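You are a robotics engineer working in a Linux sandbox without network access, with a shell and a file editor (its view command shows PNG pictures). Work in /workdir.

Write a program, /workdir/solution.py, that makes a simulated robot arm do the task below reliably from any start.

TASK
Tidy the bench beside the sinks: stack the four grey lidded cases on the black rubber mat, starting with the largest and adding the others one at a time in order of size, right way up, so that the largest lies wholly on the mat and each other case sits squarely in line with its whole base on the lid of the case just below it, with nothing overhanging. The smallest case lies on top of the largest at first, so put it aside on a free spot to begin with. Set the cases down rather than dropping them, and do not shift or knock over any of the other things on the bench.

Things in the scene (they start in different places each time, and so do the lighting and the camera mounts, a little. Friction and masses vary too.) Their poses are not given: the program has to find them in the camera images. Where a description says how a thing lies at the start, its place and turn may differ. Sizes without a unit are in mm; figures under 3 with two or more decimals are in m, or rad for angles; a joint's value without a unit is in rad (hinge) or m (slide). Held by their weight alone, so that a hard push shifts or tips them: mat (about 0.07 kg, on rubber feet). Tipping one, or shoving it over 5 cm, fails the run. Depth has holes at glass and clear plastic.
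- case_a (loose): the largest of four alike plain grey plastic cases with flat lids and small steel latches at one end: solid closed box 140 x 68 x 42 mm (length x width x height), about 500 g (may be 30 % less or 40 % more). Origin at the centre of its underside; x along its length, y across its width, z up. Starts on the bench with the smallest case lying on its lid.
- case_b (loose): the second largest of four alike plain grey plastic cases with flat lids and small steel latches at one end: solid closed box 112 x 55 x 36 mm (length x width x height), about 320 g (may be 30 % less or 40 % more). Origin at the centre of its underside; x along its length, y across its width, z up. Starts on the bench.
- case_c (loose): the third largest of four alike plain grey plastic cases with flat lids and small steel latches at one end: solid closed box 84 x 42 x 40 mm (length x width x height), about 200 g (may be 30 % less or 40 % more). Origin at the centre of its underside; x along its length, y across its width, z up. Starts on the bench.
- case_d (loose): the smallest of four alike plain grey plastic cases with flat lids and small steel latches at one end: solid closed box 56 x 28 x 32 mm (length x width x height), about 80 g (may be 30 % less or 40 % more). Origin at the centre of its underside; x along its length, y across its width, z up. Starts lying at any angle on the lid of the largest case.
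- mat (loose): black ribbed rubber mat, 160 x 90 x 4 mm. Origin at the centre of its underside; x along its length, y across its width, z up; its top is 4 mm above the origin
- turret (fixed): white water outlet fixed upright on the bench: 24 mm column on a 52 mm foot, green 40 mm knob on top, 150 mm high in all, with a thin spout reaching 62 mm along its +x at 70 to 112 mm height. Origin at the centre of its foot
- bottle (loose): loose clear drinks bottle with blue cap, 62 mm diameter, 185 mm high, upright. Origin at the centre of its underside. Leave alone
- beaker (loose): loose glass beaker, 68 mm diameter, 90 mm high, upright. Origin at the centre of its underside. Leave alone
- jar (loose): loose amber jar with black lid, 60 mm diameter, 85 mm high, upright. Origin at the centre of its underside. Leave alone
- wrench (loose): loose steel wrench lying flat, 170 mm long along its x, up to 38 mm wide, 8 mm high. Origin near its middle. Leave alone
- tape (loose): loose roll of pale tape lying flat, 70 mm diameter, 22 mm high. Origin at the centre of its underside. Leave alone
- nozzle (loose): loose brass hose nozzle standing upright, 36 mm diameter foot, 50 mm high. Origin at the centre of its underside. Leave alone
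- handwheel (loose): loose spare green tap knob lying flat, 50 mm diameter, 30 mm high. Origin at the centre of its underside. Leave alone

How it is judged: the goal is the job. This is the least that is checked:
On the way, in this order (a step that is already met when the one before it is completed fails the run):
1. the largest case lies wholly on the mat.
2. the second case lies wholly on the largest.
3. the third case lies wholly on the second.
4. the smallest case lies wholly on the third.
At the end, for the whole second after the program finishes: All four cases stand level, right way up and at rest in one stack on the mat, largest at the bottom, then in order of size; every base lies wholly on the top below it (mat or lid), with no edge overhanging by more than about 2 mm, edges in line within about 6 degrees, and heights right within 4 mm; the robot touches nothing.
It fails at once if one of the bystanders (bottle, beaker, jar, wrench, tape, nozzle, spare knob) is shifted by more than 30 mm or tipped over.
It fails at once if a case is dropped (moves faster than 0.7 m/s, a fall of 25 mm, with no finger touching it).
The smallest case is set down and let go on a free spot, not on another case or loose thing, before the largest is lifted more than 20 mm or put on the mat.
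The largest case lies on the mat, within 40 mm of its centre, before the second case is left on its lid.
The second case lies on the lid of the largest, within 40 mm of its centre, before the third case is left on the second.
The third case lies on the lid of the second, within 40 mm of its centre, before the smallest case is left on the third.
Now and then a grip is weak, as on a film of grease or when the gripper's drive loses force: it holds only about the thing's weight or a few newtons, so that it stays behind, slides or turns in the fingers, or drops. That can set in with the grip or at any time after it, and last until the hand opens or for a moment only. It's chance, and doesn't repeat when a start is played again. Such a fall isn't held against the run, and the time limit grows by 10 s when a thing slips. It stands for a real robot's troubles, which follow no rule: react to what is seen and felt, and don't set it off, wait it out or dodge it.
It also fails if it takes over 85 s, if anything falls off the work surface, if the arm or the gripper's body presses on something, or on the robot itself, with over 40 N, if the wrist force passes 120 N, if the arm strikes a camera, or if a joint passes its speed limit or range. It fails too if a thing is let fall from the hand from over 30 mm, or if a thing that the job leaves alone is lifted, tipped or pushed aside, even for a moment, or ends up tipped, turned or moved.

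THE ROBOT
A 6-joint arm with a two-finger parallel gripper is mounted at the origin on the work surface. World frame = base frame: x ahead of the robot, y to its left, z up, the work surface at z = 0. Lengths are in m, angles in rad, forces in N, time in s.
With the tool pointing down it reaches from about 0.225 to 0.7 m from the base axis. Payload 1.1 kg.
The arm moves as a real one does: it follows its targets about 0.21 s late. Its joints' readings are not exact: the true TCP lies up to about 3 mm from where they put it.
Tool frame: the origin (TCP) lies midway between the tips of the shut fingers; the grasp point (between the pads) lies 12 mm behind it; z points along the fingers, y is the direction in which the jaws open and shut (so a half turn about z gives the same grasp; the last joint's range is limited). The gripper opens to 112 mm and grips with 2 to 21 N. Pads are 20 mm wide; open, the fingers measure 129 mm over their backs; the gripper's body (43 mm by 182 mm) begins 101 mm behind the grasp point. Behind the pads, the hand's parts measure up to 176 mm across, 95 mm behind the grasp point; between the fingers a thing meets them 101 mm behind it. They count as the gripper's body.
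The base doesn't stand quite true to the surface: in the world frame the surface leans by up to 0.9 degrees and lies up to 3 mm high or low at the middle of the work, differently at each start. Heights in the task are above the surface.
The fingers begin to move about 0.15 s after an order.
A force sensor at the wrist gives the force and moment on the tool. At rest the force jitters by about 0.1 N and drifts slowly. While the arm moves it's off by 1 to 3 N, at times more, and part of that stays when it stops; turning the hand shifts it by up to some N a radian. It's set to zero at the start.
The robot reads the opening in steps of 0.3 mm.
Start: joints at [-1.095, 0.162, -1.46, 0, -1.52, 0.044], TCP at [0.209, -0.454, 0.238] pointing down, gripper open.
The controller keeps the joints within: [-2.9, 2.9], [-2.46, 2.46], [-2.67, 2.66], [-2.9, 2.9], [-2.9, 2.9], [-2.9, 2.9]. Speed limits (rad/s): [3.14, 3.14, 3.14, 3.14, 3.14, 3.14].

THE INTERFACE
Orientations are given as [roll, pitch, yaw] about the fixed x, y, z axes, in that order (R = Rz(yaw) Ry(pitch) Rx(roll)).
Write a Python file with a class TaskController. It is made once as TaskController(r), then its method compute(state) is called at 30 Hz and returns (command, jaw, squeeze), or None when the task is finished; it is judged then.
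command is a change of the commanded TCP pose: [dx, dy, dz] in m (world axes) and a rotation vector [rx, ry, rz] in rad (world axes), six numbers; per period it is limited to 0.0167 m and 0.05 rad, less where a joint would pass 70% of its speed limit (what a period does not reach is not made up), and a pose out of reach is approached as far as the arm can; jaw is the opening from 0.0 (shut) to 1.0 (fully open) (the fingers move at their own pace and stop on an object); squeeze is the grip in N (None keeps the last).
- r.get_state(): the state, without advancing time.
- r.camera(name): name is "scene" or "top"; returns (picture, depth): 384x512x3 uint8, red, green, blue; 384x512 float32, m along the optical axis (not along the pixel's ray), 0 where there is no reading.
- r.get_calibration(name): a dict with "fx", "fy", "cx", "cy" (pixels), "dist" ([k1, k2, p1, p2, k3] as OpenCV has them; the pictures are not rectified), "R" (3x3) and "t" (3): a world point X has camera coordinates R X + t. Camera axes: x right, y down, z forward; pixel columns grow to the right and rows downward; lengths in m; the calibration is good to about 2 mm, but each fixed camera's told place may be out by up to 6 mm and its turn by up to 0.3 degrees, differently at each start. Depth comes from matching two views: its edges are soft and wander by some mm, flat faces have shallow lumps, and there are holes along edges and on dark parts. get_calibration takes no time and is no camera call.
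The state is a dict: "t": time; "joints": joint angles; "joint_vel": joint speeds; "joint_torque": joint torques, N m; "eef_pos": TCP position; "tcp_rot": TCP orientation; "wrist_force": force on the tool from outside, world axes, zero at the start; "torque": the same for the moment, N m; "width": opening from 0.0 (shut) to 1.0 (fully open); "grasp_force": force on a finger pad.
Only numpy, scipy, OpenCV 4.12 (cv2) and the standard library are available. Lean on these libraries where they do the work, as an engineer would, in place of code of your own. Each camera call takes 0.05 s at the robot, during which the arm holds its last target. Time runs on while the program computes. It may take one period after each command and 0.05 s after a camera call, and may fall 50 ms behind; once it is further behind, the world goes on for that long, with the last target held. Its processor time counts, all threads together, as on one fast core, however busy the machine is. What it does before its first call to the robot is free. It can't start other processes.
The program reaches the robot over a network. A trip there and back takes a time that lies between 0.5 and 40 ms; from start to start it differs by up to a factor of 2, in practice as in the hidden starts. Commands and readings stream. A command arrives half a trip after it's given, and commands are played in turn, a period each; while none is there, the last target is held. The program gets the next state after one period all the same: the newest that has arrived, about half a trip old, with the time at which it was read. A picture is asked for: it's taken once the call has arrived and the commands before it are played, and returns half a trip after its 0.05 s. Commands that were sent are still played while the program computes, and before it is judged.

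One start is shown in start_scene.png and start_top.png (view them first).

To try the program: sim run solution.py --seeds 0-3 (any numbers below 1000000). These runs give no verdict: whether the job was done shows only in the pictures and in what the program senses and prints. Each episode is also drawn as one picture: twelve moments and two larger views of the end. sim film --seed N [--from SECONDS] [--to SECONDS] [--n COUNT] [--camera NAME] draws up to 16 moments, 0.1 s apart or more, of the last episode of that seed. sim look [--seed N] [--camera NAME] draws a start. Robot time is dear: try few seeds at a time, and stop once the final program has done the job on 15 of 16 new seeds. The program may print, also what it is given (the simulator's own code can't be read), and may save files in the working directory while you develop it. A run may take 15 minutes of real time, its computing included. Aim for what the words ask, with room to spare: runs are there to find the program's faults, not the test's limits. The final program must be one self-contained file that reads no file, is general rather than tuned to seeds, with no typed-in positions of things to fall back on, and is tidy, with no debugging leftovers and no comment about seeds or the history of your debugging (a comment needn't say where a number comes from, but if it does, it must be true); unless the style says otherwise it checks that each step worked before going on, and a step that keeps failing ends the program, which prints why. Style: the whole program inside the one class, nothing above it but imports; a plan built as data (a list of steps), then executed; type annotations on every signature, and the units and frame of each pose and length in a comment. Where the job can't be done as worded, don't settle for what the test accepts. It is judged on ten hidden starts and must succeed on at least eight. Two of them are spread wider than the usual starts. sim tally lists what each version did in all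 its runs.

View /workdir/start_scene.png

View /workdir/start_top.png

```bash
cd /workdir; ls -la; sim --help; sim run --help; sim look --help; sim film --help; nproc; python3 -c "import cv2,scipy,numpy;print(cv2.__version__,scipy.__version__,numpy.__version__)"; python3 -c "import matplotlib"
```

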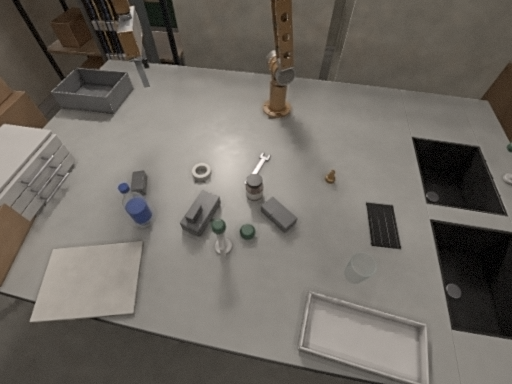

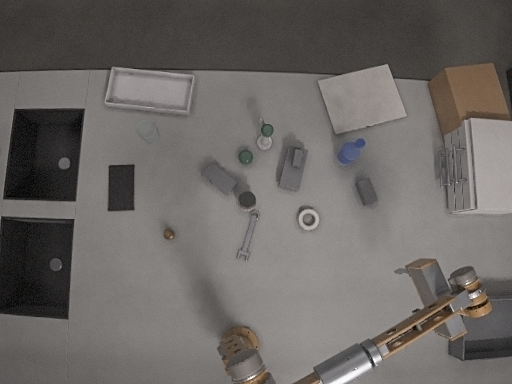

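```text
total 512
drwxr-xr-x  3 agent agent   4096 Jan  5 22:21 .
drwxr-xr-x 23 root  root    4096 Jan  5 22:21 ..
drwxr-xr-x  2 agent agent   4096 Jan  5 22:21 pics
-rw-r--r--  1 agent agent 252834 Jan  1  1970 start_scene.png
-rw-r--r--  1 agent agent 254244 Jan  1  1970 start_top.png
usage: sim [-h] {run,look,film,tally} ...

positional arguments:
  {run,look,film,tally}

options:
  -h, --help            show this help message and exit
usage: sim run [-h] [--seeds SEEDS] [--film] program

positional arguments:
  program

options:
  -h, --help     show this help message and exit
  --seeds SEEDS
  --film
usage: sim look [-h] [--seed SEED] [--camera CAMERA]

options:
  -h, --help       show this help message and exit
  --seed SEED
  --camera CAMERA
usage: sim film [-h] [--seed SEED] [--from START] [--to STOP] [--n N]
                [--camera CAMERA]

options:
  -h, --help       show this help message and exit
  --seed SEED
  --from START
  --to STOP
  --n N
  --camera CAMERA
4
4.12.0 1.16.1 2.3.5
Traceback (most recent call last):
  File "<string>", line 1, in <module>
    import matplotlib
ModuleNotFoundError: No module named 'matplotlib'
```

```bash
cd /workdir; mkdir -p data; cat > cap.py <<'E'
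import numpy as np, pickle, os, time
class TaskController:
    def __init__(s,r):
        s.r=r
    def compute(s,st):
        d={'st':st}
        for n in('top','scene'):
            d[n]=[s.r.camera(n) for i in range(4)]
            d[n+'_cal']=s.r.get_calibration(n)
        k=len(os.listdir('data'))
        name='data/%d_%d.pkl'%(k,int(abs(d['top_cal']['t'][0])*1e6))
        pickle.dump(d,open(name,'wb'))
        print(name,st,d['top_cal'],d['scene_cal'])
        return None
E
time sim run cap.py --seeds 0-7; ls data pics
```

```text
seed 0: ran (1.97 s)
  peaks (forces smoothed over 0.04 s; joint_speed as a share of its limit): {'wrist_N': 0.03, 'joint_speed': 0.0}
  printed:
    data/3_7474.pkl {'t': 0.0, 'joints': array([-1.0926631 ,  0.16472892, -1.45995815,  0.00288489, -1.51830912,
            0.04393975]), 'joint_vel': array([-0.0001813 , -0.00045075, -0.00135635, -0.00199887, -0.00177868,
            0.00018669]), 'joint_torque': array([ 7.87477192e-04, -9.70256577e+00,  9.05930840e+00, -4.88348564e-01,
           -1.37497767e-02,  2.00818207e-02]), 'eef_pos': array([ 0.21150452, -0.45380783,  0.23671921]), 'tcp_rot': array([-3.13877639e+00,  1.52893647e-03, -1.13675407e+00]), 'wrist_force': array([0., 0., 0.]), 'torque': array([-3.75765233e-05, -5.28713688e-04,  3.19824408e-04]), 'grasp_force': 0.0, 'width': 1.0002777777777778} {'fx': 361.8940781673347, 'fy': 361.8940781673347, 'cx': 245.56336407703017, 'cy': 194.09109013677488, 'dist': array([-0.11590872,  0.        ,  0.        ,  0.        ,  0.        ]), 'R': array([[-0.00732705, -0.99995256, -0.00641826],
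           [-0.99061445,  0.0081344 , -0.13644356],
           [ 0.13648929,  0.00535829, -0.99062705]]), 't': array([-0.00747464,  0.50124692,  1.13222831])} {'fx': 262.76504090508763, 'fy': 262.76504090508763, 'cx': 251.21305959444263, 'cy': 190.2023250725779, 'dist': array([-0.04028654,  0.        ,  0.        ,  0.        ,  0.        ]), 'R': array([[-0.18882863,  0.98190014,  0.01469212],
           [ 0.8006959 ,  0.16260869, -0.57657999],
           [-0.56853304, -0.09711089, -0.8169086 ]]), 't': array([ 0.08703917, -0.35776656,  1.20030304])}
seed 1: ran (1.93 s)
  peaks (forces smoothed over 0.04 s; joint_speed as a share of its limit): {'wrist_N': 0.09, 'joint_speed': 0.0}
  printed:
    data/0_12153.pkl {'t': 0.0, 'joints': array([-1.09762928,  0.16150775, -1.46652499,  0.00290863, -1.5175068 ,
            0.04387499]), 'joint_vel': array([-3.66383259e-03,  9.14761757e-05, -2.05565228e-03, -5.30869236e-03,
            1.63121526e-03,  7.04030990e-04]), 'joint_torque': array([  0.18203403, -11.8358178 ,   7.74777264,  -0.47715218,
            -0.07800019,   0.0467017 ]), 'eef_pos': array([ 0.20829675, -0.45297777,  0.23545656]), 'tcp_rot': array([-3.13886468,  0.00407067, -1.14165938]), 'wrist_force': array([0., 0., 0.]), 'torque': array([0.00612809, 0.00408516, 0.00230913]), 'grasp_force': 0.0, 'width': 1.0002777777777778} {'fx': 361.8940781673347, 'fy': 361.8940781673347, 'cx': 245.56336407703017, 'cy': 194.09109013677488, 'dist': array([-0.11590872,  0.        ,  0.        ,  0.        ,  0.        ]), 'R': array([[-0.02034737, -0.99979198, -0.00140863],
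           [-0.99099235,  0.02035477, -0.13236257],
           [ 0.13236371, -0.00129729, -0.99120037]]), 't': array([0.01215394, 0.49544327, 1.15549015])} {'fx': 262.76504090508763, 'fy': 262.76504090508763, 'cx': 251.21305959444263, 'cy': 190.2023250725779, 'dist': array([-0.04028654,  0.        ,  0.        ,  0.        ,  0.        ]), 'R': array([[-0.12875114,  0.99165901,  0.00596301],
           [ 0.79019777,  0.10622401, -0.60357597],
           [-0.59917496, -0.07299914, -0.7972832 ]]), 't': array([ 0.05203216, -0.35738635,  1.18205259])}
seed 2: ran (2.0 s)
  peaks (forces smoothed over 0.04 s; joint_speed as a share of its limit): {'wrist_N': 0.15, 'joint_speed': 0.0}
  printed:
    data/2_17790.pkl {'t': 0.0, 'joints': array([-1.09257827,  0.16149627, -1.45997062,  0.00291675, -1.52192404,
            0.04327935]), 'joint_vel': array([-0.00342103, -0.00110879,  0.00172979,  0.00015404, -0.00197259,
           -0.00069759]), 'joint_torque': array([ -0.03450964, -11.84216991,   9.06510704,  -0.49190751,
            -0.12191204,  -0.0361192 ]), 'eef_pos': array([ 0.21096595, -0.45265444,  0.23832947]), 'tcp_rot': array([-3.13876018e+00,  1.92282702e-03, -1.13600001e+00]), 'wrist_force': array([0., 0., 0.]), 'torque': array([-9.40731693e-05,  8.90277925e-04,  6.71352754e-04]), 'grasp_force': 0.0, 'width': 1.0002777777777778} {'fx': 361.8940781673347, 'fy': 361.8940781673347, 'cx': 245.56336407703017, 'cy': 194.09109013677488, 'dist': array([-0.11590872,  0.        ,  0.        ,  0.        ,  0.        ]), 'R': array([[ 0.01200834, -0.9997896 ,  0.0166301 ],
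           [-0.98965894, -0.01426078, -0.14272983],
           [ 0.14293696, -0.01474418, -0.98962197]]), 't': array([-0.01779067,  0.50139843,  1.15519001])} {'fx': 262.76504090508763, 'fy': 262.76504090508763, 'cx': 251.21305959444263, 'cy': 190.2023250725779, 'dist': array([-0.04028654,  0.        ,  0.        ,  0.        ,  0.        ]), 'R': array([[-0.1990923 ,  0.97997493, -0.00337524],
           [ 0.79466556,  0.15942733, -0.58573848],
           [-0.57347092, -0.11929821, -0.81049308]]), 't': array([ 0.10850939, -0.36832973,  1.19886424])}
seed 3: ran (1.92 s)
  peaks (forces smoothed over 0.04 s; joint_speed as a share of its limit): {'wrist_N': 0.17, 'joint_speed': 0.0}
  printed:
    data/1_4000.pkl {'t': 0.0, 'joints': array([-1.0926393 ,  0.16150187, -1.4665324 ,  0.00286745, -1.52023868,
            0.04172317]), 'joint_vel': array([-0.00172958,  0.0004139 , -0.00060913,  0.00415582, -0.00179304,
            0.00037257]), 'joint_torque': array([-1.92017439e-01, -1.20392757e+01,  7.69573282e+00, -4.42921213e-01,
           -1.33572957e-01, -7.15355280e-03]), 'eef_pos': array([ 0.21014566, -0.45117178,  0.23546229]), 'tcp_rot': array([-3.13901098,  0.0067941 , -1.13450818]), 'wrist_force': array([0., 0., 0.]), 'torque': array([-0.00482431,  0.00075562,  0.00367769]), 'grasp_force': 0.0, 'width': 1.0002777777777778} {'fx': 361.8940781673347, 'fy': 361.8940781673347, 'cx': 245.56336407703017, 'cy': 194.09109013677488, 'dist': array([-0.11590872,  0.        ,  0.        ,  0.        ,  0.        ]), 'R': array([[ 0.02343186, -0.99965912, -0.01151498],
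           [-0.99178525, -0.02179542, -0.12604359],
           [ 0.12574965,  0.01437383, -0.99195787]]), 't': array([0.00400084, 0.48030108, 1.15876574])} {'fx': 262.76504090508763, 'fy': 262.76504090508763, 'cx': 251.21305959444263, 'cy': 190.2023250725779, 'dist': array([-0.04028654,  0.        ,  0.        ,  0.        ,  0.        ]), 'R': array([[-0.17740503,  0.98413072, -0.00376579],
           [ 0.80757256,  0.14338861, -0.5720719 ],
           [-0.56245356, -0.10452958, -0.82019483]]), 't': array([ 0.09707144, -0.37722506,  1.1920522 ])}
seed 4: ran (2.02 s)
  peaks (forces smoothed over 0.04 s; joint_speed as a share of its limit): {'wrist_N': 0.08, 'joint_speed': 0.0}
  printed:
    data/7_5636.pkl {'t': 0.0, 'joints': array([-1.09758715,  0.16150633, -1.46652229,  0.00289909, -1.51720364,
            0.04432709]), 'joint_vel': array([-0.0036393 ,  0.0001908 , -0.0005821 , -0.00490193, -0.00105793,
            0.00047207]), 'joint_torque': array([  0.12400109, -11.96031916,   7.70605808,  -0.46113261,
            -0.07166949,  -0.0274845 ]), 'eef_pos': array([ 0.2083571 , -0.45305621,  0.23545842]), 'tcp_rot': array([-3.13886243,  0.00376451, -1.14206967]), 'wrist_force': array([0., 0., 0.]), 'torque': array([ 0.00085579, -0.00160062,  0.00749012]), 'grasp_force': 0.0, 'width': 1.0002777777777778} {'fx': 361.8940781673347, 'fy': 361.8940781673347, 'cx': 245.56336407703017, 'cy': 194.09109013677488, 'dist': array([-0.11590872,  0.        ,  0.        ,  0.        ,  0.        ]), 'R': array([[ 0.01305221, -0.99982169, -0.01364636],
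           [-0.99001597, -0.0110062 , -0.14052485],
           [ 0.1403496 ,  0.01534428, -0.9899831 ]]), 't': array([0.00563613, 0.50372808, 1.15525884])} {'fx': 262.76504090508763, 'fy': 262.76504090508763, 'cx': 251.21305959444263, 'cy': 190.2023250725779, 'dist': array([-0.04028654,  0.        ,  0.        ,  0.        ,  0.        ]), 'R': array([[-0.1634993 ,  0.98651129, -0.00796644],
           [ 0.7772061 ,  0.1238281 , -0.61694187],
           [-0.60763365, -0.10706113, -0.7869684 ]]), 't': array([ 0.05874854, -0.33091092,  1.21813557])}
seed 5: ran (2.02 s)
  peaks (forces smoothed over 0.04 s; joint_speed as a share of its limit): {'wrist_N': 0.15, 'joint_speed': 0.0}
  printed:
    data/4_867.pkl {'t': 0.0, 'joints': array([-1.09260634,  0.16149981, -1.46651518,  0.00289152, -1.51902078,
            0.04394518]), 'joint_vel': array([ 2.35278210e-03,  1.55977001e-03, -1.17731746e-03,  1.10458006e-03,
           -6.86253184e-05,  3.65198780e-05]), 'joint_torque': array([ -0.02761959, -11.9296533 ,   7.66381036,  -0.44437691,
            -0.06507504,   0.02338283]), 'eef_pos': array([ 0.21034649, -0.45150729,  0.23546764]), 'tcp_rot': array([-3.13894774,  0.0055649 , -1.13670166]), 'wrist_force': array([0., 0., 0.]), 'torque': array([-0.00720842, -0.00253528, -0.00061498]), 'grasp_force': 0.0, 'width': 1.0002777777777778} {'fx': 361.8940781673347, 'fy': 361.8940781673347, 'cx': 245.56336407703017, 'cy': 194.09109013677488, 'dist': array([-0.11590872,  0.        ,  0.        ,  0.        ,  0.        ]), 'R': array([[-0.01605451, -0.99986368,  0.00385619],
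           [-0.99122218,  0.01540935, -0.13130552],
           [ 0.1312282 , -0.00593038, -0.99133445]]), 't': array([-8.67453464e-04,  4.89744015e-01,  1.14367074e+00])} {'fx': 262.76504090508763, 'fy': 262.76504090508763, 'cx': 251.21305959444263, 'cy': 190.2023250725779, 'dist': array([-0.04028654,  0.        ,  0.        ,  0.        ,  0.        ]), 'R': array([[-0.19466969,  0.980581  ,  0.02376165],
           [ 0.79759218,  0.17234931, -0.57805054],
           [-0.57092068, -0.09357681, -0.81565492]]), 't': array([ 0.10344866, -0.36600029,  1.19052507])}
seed 6: ran (1.95 s)
  peaks (forces smoothed over 0.04 s; joint_speed as a share of its limit): {'wrist_N': 0.46, 'joint_speed': 0.01}
  printed:
    data/6_17039.pkl {'t': 0.0, 'joints': array([-1.09753114,  0.16470015, -1.46648254,  0.00282917, -1.51746134,
            0.04380304]), 'joint_vel': array([-4.94420832e-03, -1.03981927e-02,  1.47504479e-02, -6.16440436e-03,
           -2.36188578e-03,  2.48973324e-05]), 'joint_torque': array([ 0.09595292, -9.81269563,  7.69355462, -0.3974697 ,  0.02798025,
            0.02242693]), 'eef_pos': array([ 0.20838647, -0.45310062,  0.23388733]), 'tcp_rot': array([-3.13908007,  0.00716849, -1.14148596]), 'wrist_force': array([0., 0., 0.]), 'torque': array([ 0.00089159, -0.00482399,  0.00332632]), 'grasp_force': 0.0, 'width': 1.0002777777777778} {'fx': 361.8940781673347, 'fy': 361.8940781673347, 'cx': 245.56336407703017, 'cy': 194.09109013677488, 'dist': array([-0.11590872,  0.        ,  0.        ,  0.        ,  0.        ]), 'R': array([[ 0.01043868, -0.99994393, -0.0017822 ],
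           [-0.9938943 , -0.01017971, -0.10986582],
           [ 0.10984152,  0.00291817, -0.99394483]]), 't': array([-0.01703954,  0.50467989,  1.15641375])} {'fx': 262.76504090508763, 'fy': 262.76504090508763, 'cx': 251.21305959444263, 'cy': 190.2023250725779, 'dist': array([-0.04028654,  0.        ,  0.        ,  0.        ,  0.        ]), 'R': array([[-0.15264356,  0.98825459,  0.0072672 ],
           [ 0.79942112,  0.12779348, -0.58702189],
           [-0.58105578, -0.08379556, -0.80953844]]), 't': array([ 0.06119091, -0.36048391,  1.20069985])}
seed 7: ran (2.01 s)
  peaks (forces smoothed over 0.04 s; joint_speed as a share of its limit): {'wrist_N': 0.14, 'joint_speed': 0.0}
  printed:
    data/5_101.pkl {'t': 0.0, 'joints': array([-1.09259287,  0.16150403, -1.46652266,  0.0028294 , -1.5172884 ,
            0.04242243]), 'joint_vel': array([-5.17933609e-03, -2.47017180e-04, -7.08992820e-05, -6.72192033e-03,
            1.64570989e-03, -2.24968498e-03]), 'joint_torque': array([ -0.12245584, -11.82896016,   7.68008293,  -0.38037185,
            -0.05059546,  -0.06974596]), 'eef_pos': array([ 0.21058537, -0.45199628,  0.23546198]), 'tcp_rot': array([-3.13892829,  0.0038391 , -1.13516678]), 'wrist_force': array([0., 0., 0.]), 'torque': array([ 0.00568471, -0.00198145, -0.00524871]), 'grasp_force': 0.0, 'width': 1.0002777777777778} {'fx': 361.8940781673347, 'fy': 361.8940781673347, 'cx': 245.56336407703017, 'cy': 194.09109013677488, 'dist': array([-0.11590872,  0.        ,  0.        ,  0.        ,  0.        ]), 'R': array([[ 0.02884053, -0.99927251, -0.02495362],
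           [-0.98719482, -0.02455595, -0.15761788],
           [ 0.15689045,  0.02917987, -0.98718485]]), 't': array([-1.01791619e-04,  4.97293690e-01,  1.12793274e+00])} {'fx': 262.76504090508763, 'fy': 262.76504090508763, 'cx': 251.21305959444263, 'cy': 190.2023250725779, 'dist': array([-0.04028654,  0.        ,  0.        ,  0.        ,  0.        ]), 'R': array([[-0.15886922,  0.9872899 , -0.00438394],
           [ 0.80535624,  0.12702239, -0.57902214],
           [-0.57110585, -0.09551943, -0.81530003]]), 't': array([ 0.08728207, -0.36503833,  1.16336806])}
8 run
data:
0_12153.pkl
1_4000.pkl
2_17790.pkl
3_7474.pkl
4_867.pkl
5_101.pkl
6_17039.pkl
7_5636.pkl

pics:

real	0m9.157s
user	0m0.021s
sys	0m0.005s
```

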